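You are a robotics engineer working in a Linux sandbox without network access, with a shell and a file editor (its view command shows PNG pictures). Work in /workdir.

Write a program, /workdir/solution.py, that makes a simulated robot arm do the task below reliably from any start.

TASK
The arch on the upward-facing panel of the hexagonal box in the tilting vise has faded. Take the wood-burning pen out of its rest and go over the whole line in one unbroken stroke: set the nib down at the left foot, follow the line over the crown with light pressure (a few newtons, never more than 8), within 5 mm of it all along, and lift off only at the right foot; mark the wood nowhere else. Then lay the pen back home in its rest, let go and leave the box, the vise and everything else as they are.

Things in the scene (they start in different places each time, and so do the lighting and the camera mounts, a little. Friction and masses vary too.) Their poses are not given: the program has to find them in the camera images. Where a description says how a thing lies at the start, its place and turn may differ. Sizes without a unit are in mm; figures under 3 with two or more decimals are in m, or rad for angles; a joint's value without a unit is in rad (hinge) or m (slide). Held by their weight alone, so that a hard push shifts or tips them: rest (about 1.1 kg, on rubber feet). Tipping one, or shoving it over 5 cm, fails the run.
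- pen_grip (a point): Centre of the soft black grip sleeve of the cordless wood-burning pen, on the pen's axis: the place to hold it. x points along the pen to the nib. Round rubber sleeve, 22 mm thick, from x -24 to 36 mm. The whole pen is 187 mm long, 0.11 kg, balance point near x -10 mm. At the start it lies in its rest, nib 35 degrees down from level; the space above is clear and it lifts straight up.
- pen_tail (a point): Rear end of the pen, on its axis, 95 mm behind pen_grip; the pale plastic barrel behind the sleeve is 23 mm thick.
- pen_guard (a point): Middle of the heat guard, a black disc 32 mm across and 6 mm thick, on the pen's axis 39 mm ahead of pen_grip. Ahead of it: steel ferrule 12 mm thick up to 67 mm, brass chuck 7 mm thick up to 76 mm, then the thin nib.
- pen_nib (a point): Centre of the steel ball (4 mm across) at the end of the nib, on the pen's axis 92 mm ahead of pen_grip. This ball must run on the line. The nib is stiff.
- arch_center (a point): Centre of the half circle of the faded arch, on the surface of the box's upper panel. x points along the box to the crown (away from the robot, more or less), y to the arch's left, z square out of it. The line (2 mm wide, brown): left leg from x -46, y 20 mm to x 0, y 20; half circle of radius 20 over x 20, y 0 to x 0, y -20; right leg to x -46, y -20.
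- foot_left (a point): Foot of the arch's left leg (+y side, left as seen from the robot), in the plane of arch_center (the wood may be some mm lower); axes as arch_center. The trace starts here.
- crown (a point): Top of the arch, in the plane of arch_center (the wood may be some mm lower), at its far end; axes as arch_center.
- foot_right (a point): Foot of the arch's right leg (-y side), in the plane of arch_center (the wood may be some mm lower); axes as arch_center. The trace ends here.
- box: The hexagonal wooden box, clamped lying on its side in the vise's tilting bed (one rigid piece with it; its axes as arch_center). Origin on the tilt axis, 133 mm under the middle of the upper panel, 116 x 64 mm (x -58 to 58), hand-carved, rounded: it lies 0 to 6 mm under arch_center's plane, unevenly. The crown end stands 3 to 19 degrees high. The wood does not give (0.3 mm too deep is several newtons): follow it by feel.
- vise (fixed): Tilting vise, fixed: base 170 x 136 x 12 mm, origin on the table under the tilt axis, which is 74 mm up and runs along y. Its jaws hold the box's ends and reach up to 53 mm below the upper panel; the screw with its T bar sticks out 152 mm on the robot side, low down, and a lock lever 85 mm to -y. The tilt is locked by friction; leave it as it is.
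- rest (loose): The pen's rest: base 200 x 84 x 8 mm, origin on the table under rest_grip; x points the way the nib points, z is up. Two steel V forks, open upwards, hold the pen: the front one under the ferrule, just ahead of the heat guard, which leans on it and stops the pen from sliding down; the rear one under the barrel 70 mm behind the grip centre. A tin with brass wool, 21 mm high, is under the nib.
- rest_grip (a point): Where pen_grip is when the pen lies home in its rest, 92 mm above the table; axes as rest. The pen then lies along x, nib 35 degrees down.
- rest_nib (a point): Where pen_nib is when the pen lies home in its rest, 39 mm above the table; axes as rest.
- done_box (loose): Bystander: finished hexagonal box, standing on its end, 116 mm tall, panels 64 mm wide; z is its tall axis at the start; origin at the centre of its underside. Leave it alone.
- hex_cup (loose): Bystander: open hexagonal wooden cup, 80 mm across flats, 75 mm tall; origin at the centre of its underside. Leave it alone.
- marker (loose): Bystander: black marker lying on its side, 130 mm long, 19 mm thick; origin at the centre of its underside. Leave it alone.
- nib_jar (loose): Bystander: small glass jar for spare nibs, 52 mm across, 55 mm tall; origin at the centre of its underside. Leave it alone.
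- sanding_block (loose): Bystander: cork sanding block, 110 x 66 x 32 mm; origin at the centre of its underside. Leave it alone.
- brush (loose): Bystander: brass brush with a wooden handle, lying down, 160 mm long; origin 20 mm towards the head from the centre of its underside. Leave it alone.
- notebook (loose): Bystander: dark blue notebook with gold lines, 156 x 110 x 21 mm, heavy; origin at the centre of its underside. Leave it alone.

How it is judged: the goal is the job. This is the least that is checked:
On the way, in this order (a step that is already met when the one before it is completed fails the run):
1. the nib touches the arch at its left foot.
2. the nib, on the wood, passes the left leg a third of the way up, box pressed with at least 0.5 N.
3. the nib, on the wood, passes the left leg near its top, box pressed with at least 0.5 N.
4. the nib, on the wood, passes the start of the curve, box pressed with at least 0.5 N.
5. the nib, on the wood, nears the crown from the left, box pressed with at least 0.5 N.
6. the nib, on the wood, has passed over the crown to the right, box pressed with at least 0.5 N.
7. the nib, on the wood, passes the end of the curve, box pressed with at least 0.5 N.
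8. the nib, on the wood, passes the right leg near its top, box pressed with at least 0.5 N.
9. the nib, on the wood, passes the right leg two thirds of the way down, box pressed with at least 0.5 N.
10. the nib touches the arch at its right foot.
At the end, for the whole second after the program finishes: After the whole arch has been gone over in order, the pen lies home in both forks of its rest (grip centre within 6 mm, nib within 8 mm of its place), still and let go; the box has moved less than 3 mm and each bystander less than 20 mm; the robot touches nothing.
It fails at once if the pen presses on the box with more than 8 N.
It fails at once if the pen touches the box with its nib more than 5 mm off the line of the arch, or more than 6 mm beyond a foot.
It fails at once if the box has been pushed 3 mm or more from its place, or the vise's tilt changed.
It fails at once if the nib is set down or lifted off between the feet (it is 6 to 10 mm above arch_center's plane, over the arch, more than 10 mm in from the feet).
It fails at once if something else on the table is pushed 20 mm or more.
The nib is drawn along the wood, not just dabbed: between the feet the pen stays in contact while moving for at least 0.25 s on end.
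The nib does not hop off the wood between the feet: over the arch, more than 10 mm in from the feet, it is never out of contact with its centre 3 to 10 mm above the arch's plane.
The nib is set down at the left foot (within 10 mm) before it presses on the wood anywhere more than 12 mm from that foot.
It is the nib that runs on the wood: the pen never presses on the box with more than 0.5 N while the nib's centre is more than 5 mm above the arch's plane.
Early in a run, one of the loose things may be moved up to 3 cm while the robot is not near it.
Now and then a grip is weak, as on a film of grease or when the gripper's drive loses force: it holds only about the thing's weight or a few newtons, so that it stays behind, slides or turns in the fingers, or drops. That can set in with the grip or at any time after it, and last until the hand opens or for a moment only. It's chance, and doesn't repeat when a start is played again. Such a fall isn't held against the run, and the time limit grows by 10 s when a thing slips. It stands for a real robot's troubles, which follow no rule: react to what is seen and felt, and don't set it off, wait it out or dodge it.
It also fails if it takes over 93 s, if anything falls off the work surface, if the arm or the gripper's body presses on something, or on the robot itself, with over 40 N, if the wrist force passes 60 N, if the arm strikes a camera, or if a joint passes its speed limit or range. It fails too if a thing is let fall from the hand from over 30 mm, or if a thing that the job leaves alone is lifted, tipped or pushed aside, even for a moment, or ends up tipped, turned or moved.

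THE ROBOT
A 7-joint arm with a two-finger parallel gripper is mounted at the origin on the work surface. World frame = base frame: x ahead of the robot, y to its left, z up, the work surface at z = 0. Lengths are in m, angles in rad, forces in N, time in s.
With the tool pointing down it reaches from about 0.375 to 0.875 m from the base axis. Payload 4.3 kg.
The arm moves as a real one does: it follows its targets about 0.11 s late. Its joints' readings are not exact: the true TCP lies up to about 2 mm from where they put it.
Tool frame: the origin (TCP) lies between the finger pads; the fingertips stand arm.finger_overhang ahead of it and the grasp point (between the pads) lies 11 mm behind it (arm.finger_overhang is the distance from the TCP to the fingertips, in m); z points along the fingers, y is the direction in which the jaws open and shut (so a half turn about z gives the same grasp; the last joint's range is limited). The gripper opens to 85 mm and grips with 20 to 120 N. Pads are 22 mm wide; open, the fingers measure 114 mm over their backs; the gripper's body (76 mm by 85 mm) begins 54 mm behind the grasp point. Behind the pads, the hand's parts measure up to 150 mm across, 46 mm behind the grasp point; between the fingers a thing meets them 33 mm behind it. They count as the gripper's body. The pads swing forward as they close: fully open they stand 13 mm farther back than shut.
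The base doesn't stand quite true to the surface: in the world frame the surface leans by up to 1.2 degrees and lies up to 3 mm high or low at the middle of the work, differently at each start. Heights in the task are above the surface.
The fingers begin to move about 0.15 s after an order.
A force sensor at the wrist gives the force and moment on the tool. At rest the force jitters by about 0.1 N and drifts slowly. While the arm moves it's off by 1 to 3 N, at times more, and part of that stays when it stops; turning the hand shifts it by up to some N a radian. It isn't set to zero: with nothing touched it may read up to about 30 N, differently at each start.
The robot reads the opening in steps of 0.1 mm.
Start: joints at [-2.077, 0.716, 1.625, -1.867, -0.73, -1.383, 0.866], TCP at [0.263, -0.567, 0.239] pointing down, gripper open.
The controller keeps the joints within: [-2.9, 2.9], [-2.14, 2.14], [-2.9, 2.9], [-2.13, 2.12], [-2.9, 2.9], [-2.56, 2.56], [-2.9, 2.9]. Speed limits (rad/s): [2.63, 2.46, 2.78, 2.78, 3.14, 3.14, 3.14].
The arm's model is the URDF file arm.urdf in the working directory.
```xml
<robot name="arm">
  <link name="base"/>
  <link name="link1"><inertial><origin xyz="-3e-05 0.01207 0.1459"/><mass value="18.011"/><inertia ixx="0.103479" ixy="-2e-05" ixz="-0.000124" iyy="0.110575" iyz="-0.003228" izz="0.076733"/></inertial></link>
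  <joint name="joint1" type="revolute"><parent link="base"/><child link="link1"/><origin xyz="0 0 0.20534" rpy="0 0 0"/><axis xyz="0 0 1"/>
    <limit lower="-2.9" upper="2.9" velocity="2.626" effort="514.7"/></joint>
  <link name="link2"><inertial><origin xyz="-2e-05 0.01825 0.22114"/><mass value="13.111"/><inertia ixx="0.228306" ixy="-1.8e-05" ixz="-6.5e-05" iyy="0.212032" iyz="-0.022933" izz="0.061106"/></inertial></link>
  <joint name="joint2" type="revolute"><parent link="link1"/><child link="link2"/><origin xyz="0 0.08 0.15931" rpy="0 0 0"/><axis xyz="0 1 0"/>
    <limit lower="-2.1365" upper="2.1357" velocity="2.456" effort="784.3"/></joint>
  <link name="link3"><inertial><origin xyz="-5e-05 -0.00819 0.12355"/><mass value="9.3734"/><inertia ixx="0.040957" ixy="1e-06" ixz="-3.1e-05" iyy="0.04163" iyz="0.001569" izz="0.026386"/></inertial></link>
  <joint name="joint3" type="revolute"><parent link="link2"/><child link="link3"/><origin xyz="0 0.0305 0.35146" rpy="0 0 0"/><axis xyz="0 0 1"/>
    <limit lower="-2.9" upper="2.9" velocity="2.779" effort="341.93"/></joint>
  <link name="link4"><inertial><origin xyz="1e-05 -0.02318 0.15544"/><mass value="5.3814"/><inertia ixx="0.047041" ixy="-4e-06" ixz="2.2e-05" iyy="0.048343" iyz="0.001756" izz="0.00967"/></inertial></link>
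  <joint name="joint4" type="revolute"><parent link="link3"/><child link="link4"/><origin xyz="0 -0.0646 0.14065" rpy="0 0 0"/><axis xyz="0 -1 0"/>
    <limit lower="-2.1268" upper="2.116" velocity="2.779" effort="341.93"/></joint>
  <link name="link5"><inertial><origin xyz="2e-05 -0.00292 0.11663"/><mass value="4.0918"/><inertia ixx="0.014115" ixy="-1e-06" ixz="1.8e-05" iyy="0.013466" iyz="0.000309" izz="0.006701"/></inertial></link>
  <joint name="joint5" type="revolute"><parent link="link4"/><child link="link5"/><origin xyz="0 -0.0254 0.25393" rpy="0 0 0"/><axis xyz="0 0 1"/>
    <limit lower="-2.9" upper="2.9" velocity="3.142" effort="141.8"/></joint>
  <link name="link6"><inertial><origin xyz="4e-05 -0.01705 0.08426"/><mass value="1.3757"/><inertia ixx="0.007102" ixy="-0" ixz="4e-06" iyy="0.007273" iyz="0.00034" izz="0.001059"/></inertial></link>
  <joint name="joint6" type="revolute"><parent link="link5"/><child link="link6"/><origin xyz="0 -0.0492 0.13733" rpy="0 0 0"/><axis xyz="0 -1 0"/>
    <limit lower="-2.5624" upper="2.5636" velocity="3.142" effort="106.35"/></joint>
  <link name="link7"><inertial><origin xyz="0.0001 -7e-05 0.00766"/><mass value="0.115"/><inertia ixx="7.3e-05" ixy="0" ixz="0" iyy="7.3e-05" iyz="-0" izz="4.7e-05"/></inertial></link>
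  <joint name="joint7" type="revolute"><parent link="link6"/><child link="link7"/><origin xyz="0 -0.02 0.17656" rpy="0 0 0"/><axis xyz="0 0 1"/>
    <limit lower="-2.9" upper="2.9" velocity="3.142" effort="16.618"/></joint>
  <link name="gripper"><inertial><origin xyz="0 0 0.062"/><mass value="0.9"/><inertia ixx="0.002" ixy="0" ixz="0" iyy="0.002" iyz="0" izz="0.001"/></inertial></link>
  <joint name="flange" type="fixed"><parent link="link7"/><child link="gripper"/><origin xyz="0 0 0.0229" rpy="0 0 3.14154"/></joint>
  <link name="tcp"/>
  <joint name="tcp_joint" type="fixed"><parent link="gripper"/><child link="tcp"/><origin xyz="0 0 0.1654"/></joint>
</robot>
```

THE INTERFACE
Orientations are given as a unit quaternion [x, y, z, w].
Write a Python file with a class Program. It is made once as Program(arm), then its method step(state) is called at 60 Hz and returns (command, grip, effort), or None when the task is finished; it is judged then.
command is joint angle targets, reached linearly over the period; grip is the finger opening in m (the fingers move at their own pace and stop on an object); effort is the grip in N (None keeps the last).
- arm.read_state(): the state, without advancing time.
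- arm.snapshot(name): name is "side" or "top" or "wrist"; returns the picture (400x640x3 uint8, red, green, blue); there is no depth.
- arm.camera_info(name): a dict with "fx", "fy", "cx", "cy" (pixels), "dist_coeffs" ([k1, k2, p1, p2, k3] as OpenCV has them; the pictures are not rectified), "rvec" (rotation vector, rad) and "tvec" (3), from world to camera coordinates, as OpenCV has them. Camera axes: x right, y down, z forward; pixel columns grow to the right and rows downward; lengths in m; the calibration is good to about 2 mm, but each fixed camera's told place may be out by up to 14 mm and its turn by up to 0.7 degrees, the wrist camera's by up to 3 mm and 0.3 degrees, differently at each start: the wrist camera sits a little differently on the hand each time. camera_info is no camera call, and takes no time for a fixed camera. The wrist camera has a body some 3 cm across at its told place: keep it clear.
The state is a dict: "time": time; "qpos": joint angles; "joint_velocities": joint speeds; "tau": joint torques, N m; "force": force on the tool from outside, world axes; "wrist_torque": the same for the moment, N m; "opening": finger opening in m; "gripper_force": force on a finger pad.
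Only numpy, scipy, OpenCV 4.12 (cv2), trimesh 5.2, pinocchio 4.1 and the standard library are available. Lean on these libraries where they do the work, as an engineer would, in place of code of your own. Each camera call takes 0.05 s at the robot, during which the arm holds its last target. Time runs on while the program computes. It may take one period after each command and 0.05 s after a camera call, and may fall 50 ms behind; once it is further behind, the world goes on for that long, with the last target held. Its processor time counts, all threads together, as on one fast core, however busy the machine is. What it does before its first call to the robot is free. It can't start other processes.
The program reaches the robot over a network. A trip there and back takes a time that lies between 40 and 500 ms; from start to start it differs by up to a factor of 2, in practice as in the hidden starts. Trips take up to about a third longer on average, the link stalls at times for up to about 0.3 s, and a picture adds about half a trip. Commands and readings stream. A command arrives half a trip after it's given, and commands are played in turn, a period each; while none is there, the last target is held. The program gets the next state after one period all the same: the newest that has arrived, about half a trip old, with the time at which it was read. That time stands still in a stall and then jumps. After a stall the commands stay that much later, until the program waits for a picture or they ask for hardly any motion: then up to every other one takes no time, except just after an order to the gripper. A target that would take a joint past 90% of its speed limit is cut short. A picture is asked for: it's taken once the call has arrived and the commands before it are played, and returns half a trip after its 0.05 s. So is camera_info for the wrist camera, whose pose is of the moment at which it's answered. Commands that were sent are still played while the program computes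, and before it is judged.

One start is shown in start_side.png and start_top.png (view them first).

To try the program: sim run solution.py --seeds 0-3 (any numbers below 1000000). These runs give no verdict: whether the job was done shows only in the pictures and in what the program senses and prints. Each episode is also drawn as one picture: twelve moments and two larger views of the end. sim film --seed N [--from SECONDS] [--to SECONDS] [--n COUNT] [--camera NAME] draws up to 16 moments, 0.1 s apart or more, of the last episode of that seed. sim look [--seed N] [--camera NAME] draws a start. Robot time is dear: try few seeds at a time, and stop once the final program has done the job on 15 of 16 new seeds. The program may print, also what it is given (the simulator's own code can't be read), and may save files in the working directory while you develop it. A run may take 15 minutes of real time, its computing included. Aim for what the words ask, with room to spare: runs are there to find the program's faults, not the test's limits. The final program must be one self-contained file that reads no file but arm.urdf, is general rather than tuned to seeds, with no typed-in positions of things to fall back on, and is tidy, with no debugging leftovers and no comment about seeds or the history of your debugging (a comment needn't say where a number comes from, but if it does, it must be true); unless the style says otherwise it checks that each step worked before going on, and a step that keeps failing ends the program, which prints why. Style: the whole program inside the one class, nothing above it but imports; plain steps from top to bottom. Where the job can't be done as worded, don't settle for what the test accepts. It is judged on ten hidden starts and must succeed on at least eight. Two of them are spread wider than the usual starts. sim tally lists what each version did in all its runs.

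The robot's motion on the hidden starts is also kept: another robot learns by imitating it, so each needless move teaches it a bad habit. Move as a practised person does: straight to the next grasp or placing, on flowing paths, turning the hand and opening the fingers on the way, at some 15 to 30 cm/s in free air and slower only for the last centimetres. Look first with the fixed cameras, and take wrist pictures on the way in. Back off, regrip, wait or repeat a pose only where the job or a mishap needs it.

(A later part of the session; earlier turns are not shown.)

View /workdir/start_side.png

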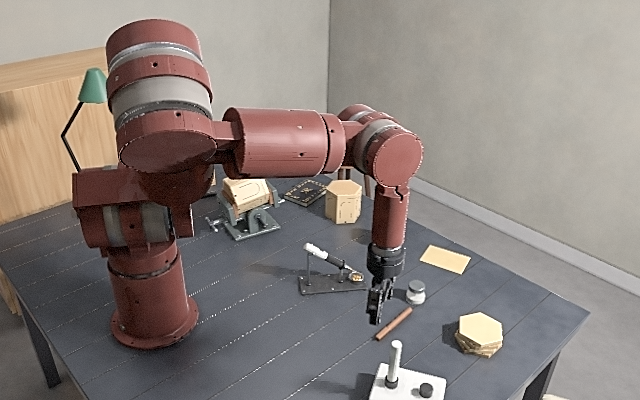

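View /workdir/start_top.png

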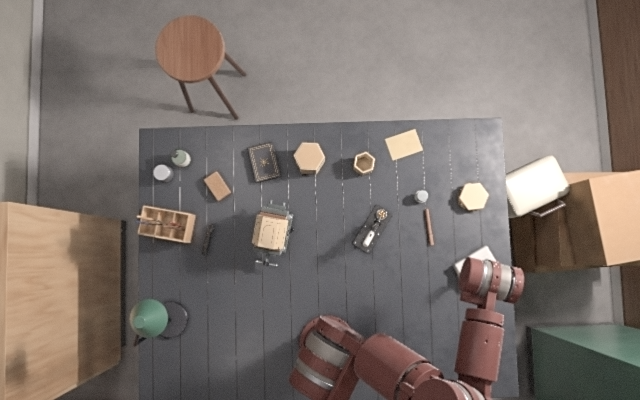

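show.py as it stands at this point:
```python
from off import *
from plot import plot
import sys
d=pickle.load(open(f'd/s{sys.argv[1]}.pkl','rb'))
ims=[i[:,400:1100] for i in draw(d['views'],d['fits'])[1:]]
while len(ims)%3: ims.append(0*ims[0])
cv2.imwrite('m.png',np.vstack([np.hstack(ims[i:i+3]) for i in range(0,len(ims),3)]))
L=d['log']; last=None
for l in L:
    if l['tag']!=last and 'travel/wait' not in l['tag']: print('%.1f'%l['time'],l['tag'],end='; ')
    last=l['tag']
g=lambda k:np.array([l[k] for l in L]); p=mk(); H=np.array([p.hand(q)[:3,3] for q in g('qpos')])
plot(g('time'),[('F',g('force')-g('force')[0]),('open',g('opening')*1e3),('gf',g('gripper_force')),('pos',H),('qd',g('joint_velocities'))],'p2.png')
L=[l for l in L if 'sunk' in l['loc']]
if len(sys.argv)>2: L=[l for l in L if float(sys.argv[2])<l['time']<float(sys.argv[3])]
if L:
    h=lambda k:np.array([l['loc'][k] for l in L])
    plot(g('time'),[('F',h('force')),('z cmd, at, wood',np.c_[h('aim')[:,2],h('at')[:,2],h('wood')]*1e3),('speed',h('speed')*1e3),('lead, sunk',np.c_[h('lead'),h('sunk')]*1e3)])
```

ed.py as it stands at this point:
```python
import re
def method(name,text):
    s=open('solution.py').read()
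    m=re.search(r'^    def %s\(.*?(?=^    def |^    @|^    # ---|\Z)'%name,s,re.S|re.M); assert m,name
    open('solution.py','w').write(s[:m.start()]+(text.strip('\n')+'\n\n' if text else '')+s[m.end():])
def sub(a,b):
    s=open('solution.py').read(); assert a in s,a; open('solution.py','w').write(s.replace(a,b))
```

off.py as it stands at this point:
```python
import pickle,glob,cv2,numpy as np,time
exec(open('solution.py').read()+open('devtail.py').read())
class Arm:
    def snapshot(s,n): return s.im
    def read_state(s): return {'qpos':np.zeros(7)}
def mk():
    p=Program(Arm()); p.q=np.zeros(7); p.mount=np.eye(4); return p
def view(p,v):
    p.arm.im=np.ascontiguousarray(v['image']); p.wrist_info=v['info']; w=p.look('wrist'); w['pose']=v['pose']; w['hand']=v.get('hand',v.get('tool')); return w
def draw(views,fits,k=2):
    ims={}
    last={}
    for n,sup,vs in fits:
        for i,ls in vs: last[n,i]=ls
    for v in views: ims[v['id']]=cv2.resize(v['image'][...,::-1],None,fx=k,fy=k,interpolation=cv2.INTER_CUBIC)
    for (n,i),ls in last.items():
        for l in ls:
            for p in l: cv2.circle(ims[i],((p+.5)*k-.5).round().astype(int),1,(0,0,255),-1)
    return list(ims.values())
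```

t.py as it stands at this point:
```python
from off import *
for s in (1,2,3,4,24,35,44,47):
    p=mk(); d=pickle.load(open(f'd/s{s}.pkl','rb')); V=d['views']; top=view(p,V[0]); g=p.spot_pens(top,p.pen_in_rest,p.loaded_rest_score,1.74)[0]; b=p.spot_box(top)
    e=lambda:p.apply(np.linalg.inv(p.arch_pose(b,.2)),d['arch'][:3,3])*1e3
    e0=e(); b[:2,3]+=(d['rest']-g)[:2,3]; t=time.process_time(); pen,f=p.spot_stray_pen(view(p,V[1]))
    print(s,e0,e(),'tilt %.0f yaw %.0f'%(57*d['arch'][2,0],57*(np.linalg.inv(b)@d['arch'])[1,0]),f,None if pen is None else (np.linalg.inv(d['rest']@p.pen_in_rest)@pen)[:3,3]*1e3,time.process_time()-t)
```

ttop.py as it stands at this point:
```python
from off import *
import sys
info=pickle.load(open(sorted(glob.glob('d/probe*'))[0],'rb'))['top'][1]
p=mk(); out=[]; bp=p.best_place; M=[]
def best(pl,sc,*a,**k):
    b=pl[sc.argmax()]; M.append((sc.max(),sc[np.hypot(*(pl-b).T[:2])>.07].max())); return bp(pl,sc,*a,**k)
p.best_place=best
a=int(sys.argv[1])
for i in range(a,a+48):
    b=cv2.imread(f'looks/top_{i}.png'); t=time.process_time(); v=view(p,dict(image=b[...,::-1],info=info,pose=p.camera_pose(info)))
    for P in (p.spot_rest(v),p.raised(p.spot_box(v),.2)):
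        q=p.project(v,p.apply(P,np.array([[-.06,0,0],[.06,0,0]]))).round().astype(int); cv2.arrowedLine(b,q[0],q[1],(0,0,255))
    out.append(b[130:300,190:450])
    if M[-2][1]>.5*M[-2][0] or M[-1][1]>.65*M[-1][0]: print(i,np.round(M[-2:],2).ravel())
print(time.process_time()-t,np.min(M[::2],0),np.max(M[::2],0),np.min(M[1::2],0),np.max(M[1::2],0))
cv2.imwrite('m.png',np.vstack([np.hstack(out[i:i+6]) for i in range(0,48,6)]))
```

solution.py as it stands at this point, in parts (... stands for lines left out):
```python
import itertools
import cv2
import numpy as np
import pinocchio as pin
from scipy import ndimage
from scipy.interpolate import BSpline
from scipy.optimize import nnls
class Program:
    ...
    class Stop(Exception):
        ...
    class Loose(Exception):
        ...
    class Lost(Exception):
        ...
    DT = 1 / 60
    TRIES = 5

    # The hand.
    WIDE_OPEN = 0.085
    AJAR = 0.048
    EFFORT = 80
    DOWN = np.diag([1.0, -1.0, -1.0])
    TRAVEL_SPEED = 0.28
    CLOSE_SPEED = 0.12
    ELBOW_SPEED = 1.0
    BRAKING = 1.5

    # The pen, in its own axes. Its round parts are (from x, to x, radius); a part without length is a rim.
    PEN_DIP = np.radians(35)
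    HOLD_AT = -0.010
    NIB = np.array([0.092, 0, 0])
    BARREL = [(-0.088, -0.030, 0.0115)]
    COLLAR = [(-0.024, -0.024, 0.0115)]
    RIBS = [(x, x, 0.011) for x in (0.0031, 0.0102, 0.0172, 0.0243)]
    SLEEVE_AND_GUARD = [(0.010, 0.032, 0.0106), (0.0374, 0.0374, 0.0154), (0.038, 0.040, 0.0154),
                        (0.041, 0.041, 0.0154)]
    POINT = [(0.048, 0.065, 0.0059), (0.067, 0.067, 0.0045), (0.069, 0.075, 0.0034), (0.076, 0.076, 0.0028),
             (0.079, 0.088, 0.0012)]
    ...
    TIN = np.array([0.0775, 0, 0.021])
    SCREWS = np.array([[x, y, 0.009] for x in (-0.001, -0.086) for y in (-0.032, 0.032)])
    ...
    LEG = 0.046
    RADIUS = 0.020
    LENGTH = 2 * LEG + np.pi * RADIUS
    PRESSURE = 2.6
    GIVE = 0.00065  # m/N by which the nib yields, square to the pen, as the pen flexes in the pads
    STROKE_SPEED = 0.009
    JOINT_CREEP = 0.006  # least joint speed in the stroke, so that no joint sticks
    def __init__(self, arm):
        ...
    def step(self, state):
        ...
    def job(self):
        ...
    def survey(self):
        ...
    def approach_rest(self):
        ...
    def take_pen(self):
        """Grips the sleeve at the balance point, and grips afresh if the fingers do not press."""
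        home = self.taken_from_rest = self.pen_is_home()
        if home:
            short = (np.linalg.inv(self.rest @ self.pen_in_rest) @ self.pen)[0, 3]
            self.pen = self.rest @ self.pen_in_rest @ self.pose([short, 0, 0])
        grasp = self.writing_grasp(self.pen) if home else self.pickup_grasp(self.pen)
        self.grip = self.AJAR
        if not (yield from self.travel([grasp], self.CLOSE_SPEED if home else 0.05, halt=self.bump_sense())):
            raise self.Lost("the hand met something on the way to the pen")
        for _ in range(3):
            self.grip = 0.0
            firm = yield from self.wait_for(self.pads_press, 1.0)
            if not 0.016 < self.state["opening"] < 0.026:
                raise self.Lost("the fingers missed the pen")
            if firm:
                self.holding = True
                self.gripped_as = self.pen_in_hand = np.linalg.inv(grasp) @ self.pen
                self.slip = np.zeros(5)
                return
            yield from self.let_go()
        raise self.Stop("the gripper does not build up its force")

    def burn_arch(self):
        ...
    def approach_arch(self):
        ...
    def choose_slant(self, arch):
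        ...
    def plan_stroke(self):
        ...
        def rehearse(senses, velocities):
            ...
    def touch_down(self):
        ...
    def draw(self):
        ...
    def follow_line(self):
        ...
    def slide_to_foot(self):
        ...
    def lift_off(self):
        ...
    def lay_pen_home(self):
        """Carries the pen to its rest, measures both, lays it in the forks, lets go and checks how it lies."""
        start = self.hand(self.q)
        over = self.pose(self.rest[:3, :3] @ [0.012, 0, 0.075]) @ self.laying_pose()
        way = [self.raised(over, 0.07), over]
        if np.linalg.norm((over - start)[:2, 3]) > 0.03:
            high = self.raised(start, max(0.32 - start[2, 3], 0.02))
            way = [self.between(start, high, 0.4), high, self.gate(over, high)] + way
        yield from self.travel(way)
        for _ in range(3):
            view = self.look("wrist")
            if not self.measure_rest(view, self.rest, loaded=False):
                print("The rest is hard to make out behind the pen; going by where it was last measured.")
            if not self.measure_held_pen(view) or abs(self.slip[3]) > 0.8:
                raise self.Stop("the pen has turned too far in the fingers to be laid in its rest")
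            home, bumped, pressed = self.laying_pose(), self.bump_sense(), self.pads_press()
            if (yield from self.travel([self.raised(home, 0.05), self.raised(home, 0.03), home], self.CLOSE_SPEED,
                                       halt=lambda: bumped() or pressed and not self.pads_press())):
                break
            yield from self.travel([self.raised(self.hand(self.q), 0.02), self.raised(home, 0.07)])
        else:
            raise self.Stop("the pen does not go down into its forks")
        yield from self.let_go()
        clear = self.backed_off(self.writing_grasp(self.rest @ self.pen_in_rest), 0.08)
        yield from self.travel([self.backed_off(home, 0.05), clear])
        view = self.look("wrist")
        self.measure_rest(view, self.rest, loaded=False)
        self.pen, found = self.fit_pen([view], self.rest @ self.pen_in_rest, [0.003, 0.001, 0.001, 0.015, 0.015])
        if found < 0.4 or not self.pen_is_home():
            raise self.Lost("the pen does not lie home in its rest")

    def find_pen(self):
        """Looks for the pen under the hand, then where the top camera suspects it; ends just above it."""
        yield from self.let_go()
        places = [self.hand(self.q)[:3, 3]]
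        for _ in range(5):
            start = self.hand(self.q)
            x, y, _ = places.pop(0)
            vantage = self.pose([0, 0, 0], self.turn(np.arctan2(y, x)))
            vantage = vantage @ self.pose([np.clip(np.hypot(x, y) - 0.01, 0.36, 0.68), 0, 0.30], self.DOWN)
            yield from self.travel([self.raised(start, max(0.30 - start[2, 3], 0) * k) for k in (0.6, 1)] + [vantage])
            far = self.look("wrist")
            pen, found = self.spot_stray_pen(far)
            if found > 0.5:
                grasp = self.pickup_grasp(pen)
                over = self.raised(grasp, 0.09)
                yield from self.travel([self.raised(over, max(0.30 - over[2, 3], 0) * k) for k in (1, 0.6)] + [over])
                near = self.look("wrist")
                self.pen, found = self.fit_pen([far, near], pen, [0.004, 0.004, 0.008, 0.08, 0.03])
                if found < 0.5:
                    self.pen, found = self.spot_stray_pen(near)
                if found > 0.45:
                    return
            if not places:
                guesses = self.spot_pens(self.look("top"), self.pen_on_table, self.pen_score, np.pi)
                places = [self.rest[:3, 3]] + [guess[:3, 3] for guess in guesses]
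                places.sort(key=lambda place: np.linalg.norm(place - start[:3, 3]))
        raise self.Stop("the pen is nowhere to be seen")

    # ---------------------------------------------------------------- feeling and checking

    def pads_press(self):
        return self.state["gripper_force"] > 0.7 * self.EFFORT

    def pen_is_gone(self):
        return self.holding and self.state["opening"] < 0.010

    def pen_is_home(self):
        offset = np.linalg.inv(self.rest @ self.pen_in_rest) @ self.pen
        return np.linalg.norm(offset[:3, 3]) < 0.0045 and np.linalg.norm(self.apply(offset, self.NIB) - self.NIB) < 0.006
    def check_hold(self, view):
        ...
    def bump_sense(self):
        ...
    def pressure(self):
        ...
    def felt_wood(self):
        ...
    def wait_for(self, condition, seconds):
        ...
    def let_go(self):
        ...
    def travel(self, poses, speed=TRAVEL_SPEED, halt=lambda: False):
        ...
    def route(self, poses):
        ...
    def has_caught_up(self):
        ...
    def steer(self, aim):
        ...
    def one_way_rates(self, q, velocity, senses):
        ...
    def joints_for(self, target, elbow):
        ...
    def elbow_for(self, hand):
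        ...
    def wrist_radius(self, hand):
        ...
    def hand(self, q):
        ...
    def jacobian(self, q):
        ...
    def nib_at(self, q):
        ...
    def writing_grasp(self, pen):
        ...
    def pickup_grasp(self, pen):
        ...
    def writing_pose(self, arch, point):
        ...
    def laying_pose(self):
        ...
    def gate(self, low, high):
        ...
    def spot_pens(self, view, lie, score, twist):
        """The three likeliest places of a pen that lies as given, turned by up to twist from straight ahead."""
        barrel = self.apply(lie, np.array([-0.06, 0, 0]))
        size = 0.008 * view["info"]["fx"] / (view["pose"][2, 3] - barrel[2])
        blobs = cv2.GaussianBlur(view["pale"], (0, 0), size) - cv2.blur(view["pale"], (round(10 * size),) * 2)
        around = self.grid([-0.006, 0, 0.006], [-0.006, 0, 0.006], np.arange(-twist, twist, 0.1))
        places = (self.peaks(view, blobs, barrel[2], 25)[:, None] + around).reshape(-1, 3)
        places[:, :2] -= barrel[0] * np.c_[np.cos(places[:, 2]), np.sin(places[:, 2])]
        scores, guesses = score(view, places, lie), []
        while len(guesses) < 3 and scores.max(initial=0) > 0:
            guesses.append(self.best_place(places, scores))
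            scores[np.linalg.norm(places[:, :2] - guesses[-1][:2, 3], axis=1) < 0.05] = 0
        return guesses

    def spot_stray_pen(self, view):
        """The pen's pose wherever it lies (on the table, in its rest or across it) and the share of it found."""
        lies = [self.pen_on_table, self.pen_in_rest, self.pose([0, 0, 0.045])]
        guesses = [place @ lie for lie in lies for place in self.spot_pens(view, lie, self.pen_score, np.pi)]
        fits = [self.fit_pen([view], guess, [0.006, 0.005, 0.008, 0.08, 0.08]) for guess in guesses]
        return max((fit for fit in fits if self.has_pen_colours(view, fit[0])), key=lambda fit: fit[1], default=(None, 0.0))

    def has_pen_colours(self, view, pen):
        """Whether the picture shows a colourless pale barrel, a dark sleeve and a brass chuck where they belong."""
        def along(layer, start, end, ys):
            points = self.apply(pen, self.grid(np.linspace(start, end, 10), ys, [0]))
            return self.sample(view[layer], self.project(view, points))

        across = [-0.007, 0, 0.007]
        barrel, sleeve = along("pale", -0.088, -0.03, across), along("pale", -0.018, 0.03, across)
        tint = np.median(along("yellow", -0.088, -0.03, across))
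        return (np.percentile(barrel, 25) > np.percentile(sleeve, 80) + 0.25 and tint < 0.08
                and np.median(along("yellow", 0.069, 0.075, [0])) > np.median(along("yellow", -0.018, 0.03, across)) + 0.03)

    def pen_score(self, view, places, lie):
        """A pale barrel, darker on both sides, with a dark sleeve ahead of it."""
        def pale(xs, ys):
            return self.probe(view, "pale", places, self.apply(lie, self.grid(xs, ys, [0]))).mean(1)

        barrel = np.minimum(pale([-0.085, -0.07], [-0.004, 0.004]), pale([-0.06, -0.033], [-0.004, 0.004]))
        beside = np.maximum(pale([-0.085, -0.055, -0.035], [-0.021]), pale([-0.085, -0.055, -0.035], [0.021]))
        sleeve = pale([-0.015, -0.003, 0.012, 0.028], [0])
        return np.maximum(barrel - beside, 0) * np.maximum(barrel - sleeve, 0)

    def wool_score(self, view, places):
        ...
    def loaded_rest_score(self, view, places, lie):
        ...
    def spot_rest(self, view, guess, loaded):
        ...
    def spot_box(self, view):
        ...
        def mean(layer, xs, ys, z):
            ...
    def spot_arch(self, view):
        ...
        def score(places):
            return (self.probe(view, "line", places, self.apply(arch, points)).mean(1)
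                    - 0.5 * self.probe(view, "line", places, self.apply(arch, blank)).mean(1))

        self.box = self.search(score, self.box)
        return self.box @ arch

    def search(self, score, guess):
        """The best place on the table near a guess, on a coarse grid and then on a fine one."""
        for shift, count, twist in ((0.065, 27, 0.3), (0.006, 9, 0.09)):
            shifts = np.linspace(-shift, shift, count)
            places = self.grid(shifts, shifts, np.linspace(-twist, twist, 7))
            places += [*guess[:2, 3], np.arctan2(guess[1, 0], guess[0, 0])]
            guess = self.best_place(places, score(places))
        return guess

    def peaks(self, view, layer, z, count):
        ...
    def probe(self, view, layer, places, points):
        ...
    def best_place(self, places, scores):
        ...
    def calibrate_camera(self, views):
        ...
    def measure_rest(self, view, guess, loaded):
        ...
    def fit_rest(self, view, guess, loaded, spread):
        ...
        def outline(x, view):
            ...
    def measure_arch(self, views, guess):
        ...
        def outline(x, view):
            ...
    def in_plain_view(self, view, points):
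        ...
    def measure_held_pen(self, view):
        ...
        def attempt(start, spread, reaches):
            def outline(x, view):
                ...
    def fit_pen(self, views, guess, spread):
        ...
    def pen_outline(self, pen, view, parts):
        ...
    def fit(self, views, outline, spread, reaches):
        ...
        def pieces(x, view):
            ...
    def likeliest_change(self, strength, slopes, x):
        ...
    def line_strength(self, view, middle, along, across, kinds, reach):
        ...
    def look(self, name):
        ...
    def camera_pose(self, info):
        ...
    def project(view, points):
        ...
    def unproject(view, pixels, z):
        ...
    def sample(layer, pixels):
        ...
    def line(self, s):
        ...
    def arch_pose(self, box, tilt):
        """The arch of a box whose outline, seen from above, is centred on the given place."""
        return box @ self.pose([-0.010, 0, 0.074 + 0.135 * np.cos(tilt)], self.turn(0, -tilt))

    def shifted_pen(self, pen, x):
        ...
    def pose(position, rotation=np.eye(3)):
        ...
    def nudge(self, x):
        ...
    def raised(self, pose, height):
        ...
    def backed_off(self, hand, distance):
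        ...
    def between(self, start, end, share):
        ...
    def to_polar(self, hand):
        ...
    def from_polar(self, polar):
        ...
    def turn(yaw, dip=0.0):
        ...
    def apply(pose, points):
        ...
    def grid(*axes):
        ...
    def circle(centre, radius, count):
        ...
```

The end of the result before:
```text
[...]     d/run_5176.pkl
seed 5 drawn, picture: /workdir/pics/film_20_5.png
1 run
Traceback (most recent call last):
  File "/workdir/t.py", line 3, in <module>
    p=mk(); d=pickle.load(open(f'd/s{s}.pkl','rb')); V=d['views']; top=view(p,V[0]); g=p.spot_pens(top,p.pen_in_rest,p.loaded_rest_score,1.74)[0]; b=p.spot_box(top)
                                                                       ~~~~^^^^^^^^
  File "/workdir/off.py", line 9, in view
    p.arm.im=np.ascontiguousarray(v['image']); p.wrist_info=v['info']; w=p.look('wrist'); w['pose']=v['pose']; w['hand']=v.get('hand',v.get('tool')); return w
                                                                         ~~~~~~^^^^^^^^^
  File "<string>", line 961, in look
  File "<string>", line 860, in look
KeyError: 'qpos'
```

```bash
cd /workdir; sed -i "s/return {'qpos':np.zeros(7)}/return {'qpos':np.zeros(7),'time':0}/; s/p.mount=np.eye(4);/p.mount=np.eye(4); p.state=p.arm.read_state();/" off.py; python t.py; python show.py 5 >/dev/null; python - <<'E'
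from off import *
d=pickle.load(open('d/s5.pkl','rb')); D=draw(d['views'],d['fits'][:4],1); print(len(D)); cv2.imwrite('m.png',np.vstack([np.hstack(D[3:6]),np.hstack(D[6:9])]))
p=mk(); v=view(p,d['views'][3]); g=p.spot_pens(v,p.pen_on_table,p.pen_score,np.pi)[0]; pen,f=p.fit_pen([v],g@p.pen_on_table,[0.006, 0.005, 0.008, 0.08, 0.08]); print(pen,f)
for l,a,b,ys in (('pale',-.088,-.03,[-.007,0,.007]),('pale',-.018,.03,[-.007,0,.007]),('yellow',-.088,-.03,[0]),('yellow',-.018,.03,[0]),('yellow',.069,.075,[0])): print(p.sample(v[l],p.project(v,p.apply(pen,p.grid(np.linspace(a,b,10),ys,[0])))))
E
```

View /workdir/m.png

```text
1 [  5.83 -37.51  -4.29] [-7.97 -0.72 -1.49] tilt 14 yaw -3 0.45097591579601787 [-145.05  125.51 -107.15] 0.502334762
2 [-5.96 -8.77  2.99] [10.37  1.65 -0.32] tilt 14 yaw -1 0.667529919513615 [-1.46  0.79 13.45] 0.6577536240000001
3 [  9.3   14.89 -11.78] [  5.42  -1.53 -10.99] tilt 23 yaw 4 0.0 None 0.670585559
4 [17.47  3.82 -2.49] [4.65 0.44 0.11] tilt 15 yaw 7 0.0 None 0.63546806
24 [ 28.89 -26.8   -8.09] [16.88 -7.06 -5.65] tilt 6 yaw -0 0.0 None 0.6571387670000002
35 [10.25 -5.62 -2.25] [ 5.04  4.04 -1.19] tilt 8 yaw -3 0.0 None 0.641914914
44 [-4.97  4.6  -9.9 ] [  0.33  12.61 -10.97] tilt 19 yaw 3 0.0 None 0.5961540599999999
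47 [ -4.5  -15.88  -7.23] [ 9.03  7.78 -9.98] tilt 13 yaw -4 0.5825679456183156 [-105.44  -23.06 -165.84] 0.49638444599999954
10
[[-0.62  0.79  0.01  0.18]
 [-0.79 -0.62  0.02 -0.43]
 [ 0.02 -0.    1.    0.02]
 [ 0.    0.    0.    1.  ]] 0.6666666666666666
[5.48 5.49 5.51 5.46 5.47 5.5  5.45 5.45 5.48 5.43 5.44 5.46 5.42 5.42 5.45 5.41 5.41 5.44 5.39 5.4  5.42 5.38 5.39 5.38 5.36 5.37 4.92 5.36 5.37 3.14]
[4.   3.1  3.44 3.16 3.42 3.34 3.3  3.37 3.37 3.46 3.43 3.35 3.36 3.36 3.44 3.39 3.37 3.44 3.32 3.31 3.37 3.25 3.49 3.37 3.3  3.39 3.41 3.2  3.35 3.48]
[0. 0. 0. 0. 0. 0. 0. 0. 0. 0.]
[-0.01 -0.01 -0.01 -0.01 -0.01 -0.   -0.03 -0.03 -0.03 -0.02]
[-0.03 -0.03 -0.03 -0.03 -0.03 -0.03 -0.03 -0.03 -0.03 -0.03]
```

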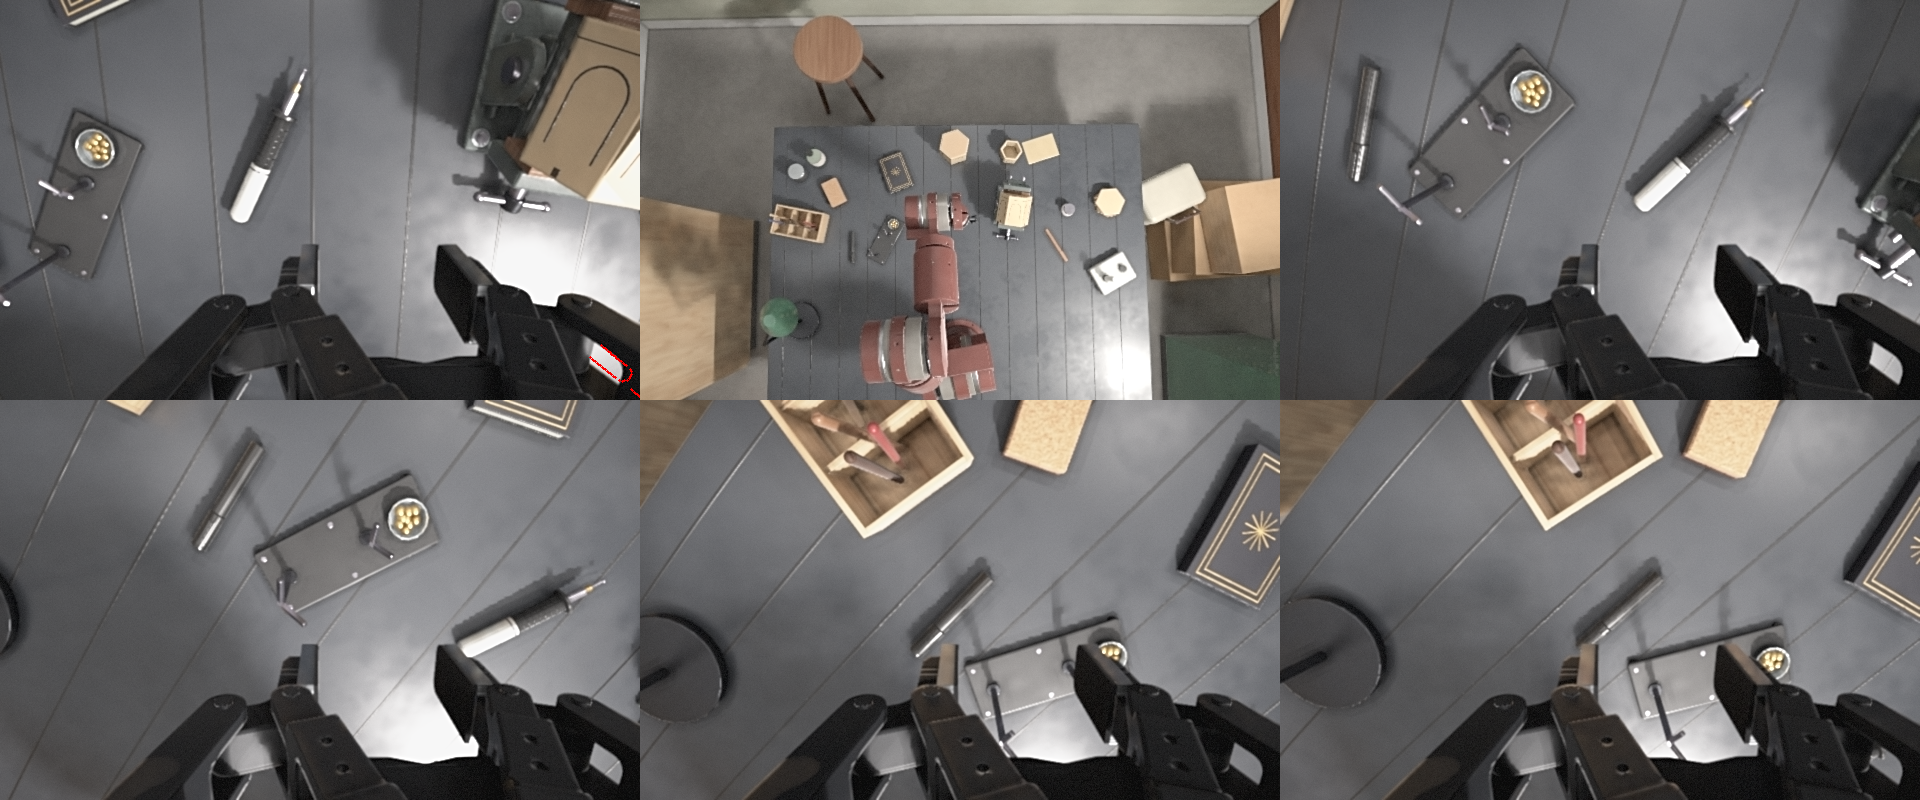

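```bash
cd /workdir; python - <<'E'
from ed import *
sub("self.pose([-0.010, 0, 0.074","self.pose([-0.005, 0, 0.074")
method('spot_stray_pen','''
    def spot_stray_pen(self, view):
        """The pen's pose wherever it lies (on the table, in its rest or across it) and the share of it found."""
        best = None, 0.0
        for lie in (self.pen_on_table, self.pen_in_rest, self.pose([0, 0, 0.05], self.turn(0, 0.2))):
            for place in self.spot_pens(view, lie, self.stray_pen_score, np.pi)[:2]:
                place = self.search(lambda places: self.stray_pen_score(view, places, lie), place, 0.01, 0.15)
                pen, found = self.fit_pen([view], place @ lie, [0.005, 0.003, 0.006, 0.06, 0.05])
                if found > best[1] and self.has_pen_colours(view, pen):
                    best = pen, found
        return best
''')
sub('''        return np.maximum(barrel - beside, 0) * np.maximum(barrel - sleeve, 0)
''','''        return np.tanh(np.maximum(barrel - beside, 0) / 0.7) * np.tanh(np.maximum(barrel - sleeve, 0))

    def stray_pen_score(self, view, places, lie):
        """A pen whose barrel ends where it should and whose brass chuck is yellower than all else about it."""
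        def values(layer, xs, ys):
            return self.probe(view, layer, places, self.apply(lie, self.grid(xs, ys, [0])))

        end = values("pale", [-0.08], [0])[:, 0] - values("pale", [-0.11], [0])[:, 0]
        chuck = values("yellow", [0.068, 0.076], [-0.004, 0, 0.004]).mean(1)
        others = values("yellow", [-0.06, 0.03], [-0.02, 0, 0.02]).mean(1)
        return self.pen_score(view, places, lie) * np.clip(end, 0.05, 0.3) * np.clip(chuck - others + 0.01, 0, 0.06)
''')
sub("pale\"], (0, 0), size) - cv2.blur(view[\"pale\"], (round(10 * size),) * 2)\n","pale\"], (0, 0), size) - cv2.blur(view[\"pale\"], (round(10 * size),) * 2)\n        if view[\"info\"] is self.wrist_info:\n            blobs[self.FINGER_ROW:] = 0\n")
sub("    CLOSE_SPEED = 0.12\n","    CLOSE_SPEED = 0.12\n    FINGER_ROW = 290  # below this row the wrist picture shows mostly the fingers\n")
sub("def search(self, score, guess):","def search(self, score, guess, shift=0.065, twist=0.3):")
sub("for shift, count, twist in ((0.065, 27, 0.3), (0.006, 9, 0.09)):\n            shifts = np.linspace(-shift, shift, count)\n            places = self.grid(shifts, shifts, np.linspace(-twist, twist, 7))","for reach, stride, angle in ((shift, 0.005, twist), (0.006, 0.0015, 0.3 * twist)):\n            shifts = np.arange(-reach, reach + stride / 2, stride)\n            places = self.grid(shifts, shifts, np.linspace(-angle, angle, 7))")
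sub('''        return (np.percentile(barrel, 25)''','''        return (pen[2, 3] > 0 and np.percentile(barrel, 25)''')
E
cat > t.py <<'E'
from off import *
for s in (1,2,3,4,24,35,44,47):
    p=mk(); d=pickle.load(open(f'd/s{s}.pkl','rb')); V=d['views']
    for k in (1,2,3):
        t=time.process_time(); pen,f=p.spot_stray_pen(view(p,V[k]))
        print(s,k,'%.2f'%f,None if pen is None else (np.linalg.inv(d['rest']@p.pen_in_rest)@pen)[:3,3]*1e3,'%.2f'%(time.process_time()-t),end=' | ')
    print()
for f in sorted(glob.glob('d/stray*')):
    v=view(p,pickle.load(open(f,'rb')))
    if v['info']['fx']<400: pen,u=p.spot_stray_pen(v); print(f,u,None if pen is None else (pen[:3,3]*1e3,pen[:3,0]))
E
python t.py; for s in $(seq 48 95); do f=$(sim look --seed $s --camera top | sed 's/picture: //'); cp $f looks/top_$s.png; done
sed -i 's/    for P in (p.spot_rest(v),p.raised(p.spot_box(v),.2)):/    p.wrist_info=None; n=len(M); g=p.spot_pens(v,p.pen_in_rest,p.loaded_rest_score,1.745); del M[n+1:]\n    for P in (g[0],p.raised(p.spot_box(v),.2)):/; s/M.append((sc.max(),sc\[\(.*\)\].max()))/M.append((10*sc.max(),10*sc[\1].max()))/' ttop.py; python ttop.py 0; python ttop.py 48
```

View /workdir/m.png

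```text
1 1 0.00 None 0.48 | 1 2 0.00 None 0.69 | 1 3 0.00 None 0.84 | 
2 1 0.83 [-1.27 -0.83  4.95] 0.81 | 2 2 0.00 None 0.85 | 2 3 0.00 None 0.86 | 
3 1 0.78 [-5.02  1.13 11.94] 0.87 | 3 2 0.32 [105.7  -77.91 -24.37] 0.80 | 3 3 0.00 None 0.85 | 
4 1 0.00 None 0.83 | 4 2 0.00 None 0.72 | 4 3 0.00 None 0.93 | 
24 1 0.83 [-0.48  0.77  1.8 ] 0.77 | 24 2 0.00 None 0.85 | 24 3 0.00 None 0.81 | 
35 1 0.77 [-0.02  1.4   3.75] 0.81 | 35 2 0.00 None 0.69 | 35 3 0.38 [-235.52 -641.13 -262.3 ] 0.87 | 
44 1 0.00 None 0.76 | 44 2 0.00 None 0.87 | 44 3 0.00 None 0.86 | 
47 1 0.63 [-105.11  -20.51 -173.86] 0.80 | 47 2 0.35 [ -33.84 -161.45 -111.06] 0.86 | 47 3 0.00 None 0.87 | 
d/stray_5176_3.pkl 0.7953941331594383 (array([517.73,  74.5 ,  13.06]), array([ 0.89, -0.45,  0.04]))
d/stray_5176_5.pkl 0.26481338343687805 (array([ 467.33, -169.97,   14.91]), array([ 0.97, -0.23, -0.06]))
d/stray_5176_6.pkl 0.0 None
d/stray_5176_7.pkl 0.0 None
d/stray_5176_8.pkl 0.2848045624926739 (array([623.35, 565.38,  50.24]), array([ 0.93,  0.31, -0.21]))
12 [ 0.59  0.32 13.89  6.81]
25 [ 0.19  0.11 13.16  6.43]
36 [ 0.29  0.15 14.21  7.88]
0.15765404800000038 [0.16 0.02] [0.7  0.32] [11.44  5.83] [15.88  7.9 ]
69 [ 0.13  0.12 15.47  6.17]
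89 [ 0.5   0.3  14.07  6.23]
91 [ 0.14  0.08 15.67  6.4 ]
0.13080397600000016 [0.13 0.01] [0.76 0.3 ] [11.47  5.73] [15.82  8.12]
```

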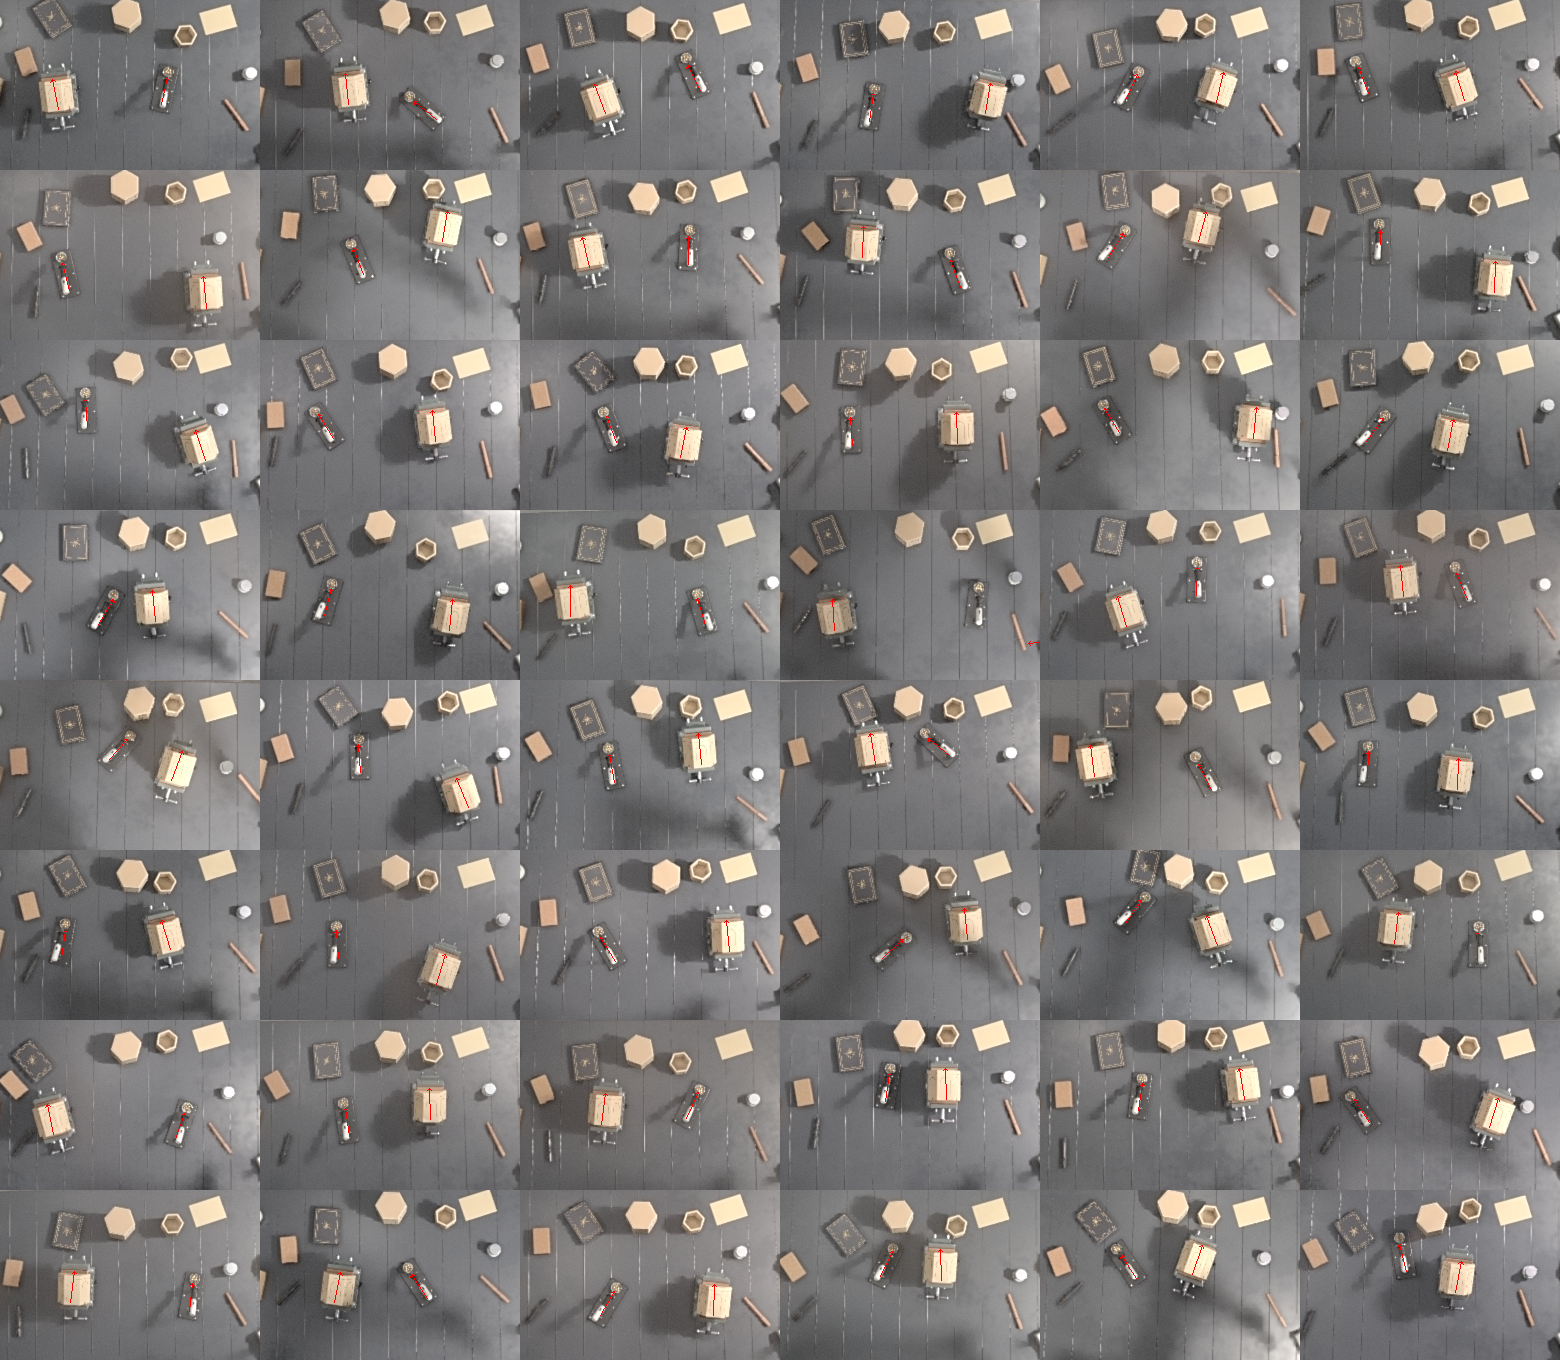

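```bash
cd /workdir; python - <<'E'
from ed import *
sub('''        around = self.grid([-0.006, 0, 0.006], [-0.006, 0, 0.006], np.arange(-twist, twist, 0.1))
        places = (self.peaks(view, blobs, barrel[2], 25)[:, None] + around).reshape(-1, 3)
        places[:, :2] -= barrel[0] * np.c_[np.cos(places[:, 2]), np.sin(places[:, 2])]
''','''        ahead, aside, yaw = self.grid(np.linspace(-0.024, 0.024, 7) - barrel[0], [-0.002, 0.002],
                                      np.arange(-twist, twist, 0.1)).T
        around = np.c_[ahead * np.cos(yaw) - aside * np.sin(yaw), ahead * np.sin(yaw) + aside * np.cos(yaw), yaw]
        places = (self.peaks(view, blobs * (view["yellow"] < 0.09), barrel[2], 20)[:, None] + around).reshape(-1, 3)
''')
sub('''        return np.tanh(np.maximum(barrel - beside, 0) / 0.7) * np.tanh(np.maximum(barrel - sleeve, 0))''','''        behind = pale([-0.115], [0])
        return np.tanh(np.maximum(barrel - [beside, sleeve, behind], 0) / [[0.7], [1.0], [0.4]]).prod(0)''')
sub("darker on both sides,","darker on both sides and behind,")
sub('''        end = values("pale", [-0.08], [0])[:, 0] - values("pale", [-0.11], [0])[:, 0]\n''','')
sub(" * np.clip(end, 0.05, 0.3)","")
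sub("A pen whose barrel ends where it should and whose brass","A pen whose brass")
sub('''        def values(layer, xs, ys):
            return self.probe(view, layer, places, self.apply(lie, self.grid(xs, ys, [0])))''','''        def yellow(xs, ys):
            return self.probe(view, "yellow", places, self.apply(lie, self.grid(xs, ys, [0]))).mean(1)''')
sub('values("yellow", [0.068, 0.076], [-0.004, 0, 0.004]).mean(1)','yellow([0.068, 0.076], [-0.003, 0.003])')
sub('values("yellow", [-0.06, 0.03], [-0.02, 0, 0.02]).mean(1)','yellow([-0.06, 0.03], [-0.02, 0.02])')
method('spot_stray_pen','''
    def spot_stray_pen(self, view):
        """The pen's pose wherever it lies: in its rest, on the table or across something. None if it is not seen."""
        def guesses():
            yield self.rest @ self.pen_in_rest
            for lie in (self.pen_on_table, self.pose([0, 0, 0.045], self.turn(0, 0.2)), self.pen_in_rest):
                for place in self.spot_pens(view, lie, self.stray_pen_score, np.pi)[:2]:
                    yield self.search(lambda places: self.stray_pen_score(view, places, lie), place, 0.01, 0.15) @ lie

        best, most = None, 0.5
        for guess in guesses():
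            pen, found = self.fit_pen([view], guess, [0.005, 0.003, 0.004, 0.06, 0.05])
            if found > most and self.has_pen_colours(view, pen):
                best, most = pen, found + 0.05
            if most > 0.75:
                break
        return best
''')
method('find_pen','''
    def find_pen(self):
        """Looks for the pen under the hand, then at the rest and where the top camera suspects it; ends above it."""
        yield from self.let_go()
        places = [self.hand(self.q)]
        for _ in range(5):
            x, y, _ = places.pop(0)[:3, 3]
            vantage = self.from_polar([np.clip(np.hypot(x, y), 0.36, 0.7), np.arctan2(y, x), 0.30, 0, 0, 0])
            yield from self.travel(self.way_up(self.hand(self.q)) + [vantage])
            far = self.look("wrist")
            pen = self.spot_stray_pen(far)
            if pen is not None:
                break
            if not places:
                places = [self.rest] + self.spot_pens(self.look("top"), self.pen_on_table, self.pen_score, np.pi)
                places.sort(key=lambda place: np.linalg.norm((place - vantage)[:2, 3]))
        else:
            raise self.Stop("the pen is nowhere to be seen")
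        at_rest = np.linalg.norm((pen - self.rest)[:2, 3]) < 0.02
        if not at_rest and np.all(np.abs((np.linalg.inv(self.box) @ pen)[:2, 3]) < [0.19, 0.14]):
            raise self.Stop("the pen has fallen too close to the vise to be picked up")
        over = self.raised(self.pickup_grasp(pen), 0.10)
        yield from self.travel(self.way_up(over)[::-1] + [over])
        near = self.look("wrist")
        if not self.sees_pen_home(near):
            self.pen, found = self.fit_pen([far, near], pen, [0.006, 0.004, 0.012, 0.1, 0.03])
            if found < 0.4:
                raise self.Lost("the pen has moved again")

    def sees_pen_home(self, view):
        self.measure_rest(view, self.rest, loaded=False)
        self.pen, found = self.fit_pen([view], self.rest @ self.pen_in_rest, [0.003, 0.001, 0.001, 0.015, 0.015])
        return found > 0.5 and self.pen_is_home()
''')
sub('''        view = self.look("wrist")
        self.measure_rest(view, self.rest, loaded=False)
        self.pen, found = self.fit_pen([view], self.rest @ self.pen_in_rest, [0.003, 0.001, 0.001, 0.015, 0.015])
        if found < 0.4 or not self.pen_is_home():
''','''        if not self.sees_pen_home(self.look("wrist")):
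''')
sub("if not self.sees_pen_home(near):","if not (at_rest and self.sees_pen_home(near)):")
sub('''            high = self.raised(start, max(0.32 - start[2, 3], 0.02))
            way = [self.between(start, high, 0.4), high, self.gate(over, high)] + way
''','''            up = self.way_up(start)
            way = up + [self.gate(over, up[-1])] + way
''')
sub('''    def gate(''','''    def way_up(self, hand):
        """Two poses straight above the given one, the second high enough to pass over everything."""
        return [self.raised(hand, share * max(0.32 - hand[2, 3], 0.01)) for share in (0.5, 1)]

    def gate(''')
sub('''        if not (yield from self.travel([grasp], self.CLOSE_SPEED if home else 0.05, halt=self.bump_sense())):
''','''        if not (yield from self.travel([self.backed_off(grasp, 0.035), grasp], self.CLOSE_SPEED if home else 0.05,
                                       halt=self.bump_sense())):
''')
E
sed -i "s/pen,f=p.spot/f=0; pen=p.spot/; s/pen,u=p.spot/u=0; pen=p.spot/" t.py; python t.py; python ttop.py 0; python ttop.py 48
```

```text
0.14927126499999943 [0.2 0. ] [0.76 0.3 ] [11.44  5.83] [15.88  7.9 ]
0.13496178199999953 [0.2 0. ] [0.75 0.17] [11.47  5.73] [15.82  8.12]
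Traceback (most recent call last):
  File "/workdir/t.py", line 5, in <module>
    t=time.process_time(); f=0; pen=p.spot_stray_pen(view(p,V[k]))
                                    ~~~~~~~~~~~~~~~~^^^^^^^^^^^^^^
  File "<string>", line 571, in spot_stray_pen
  File "<string>", line 565, in guesses
AttributeError: 'Program' object has no attribute 'rest'
```

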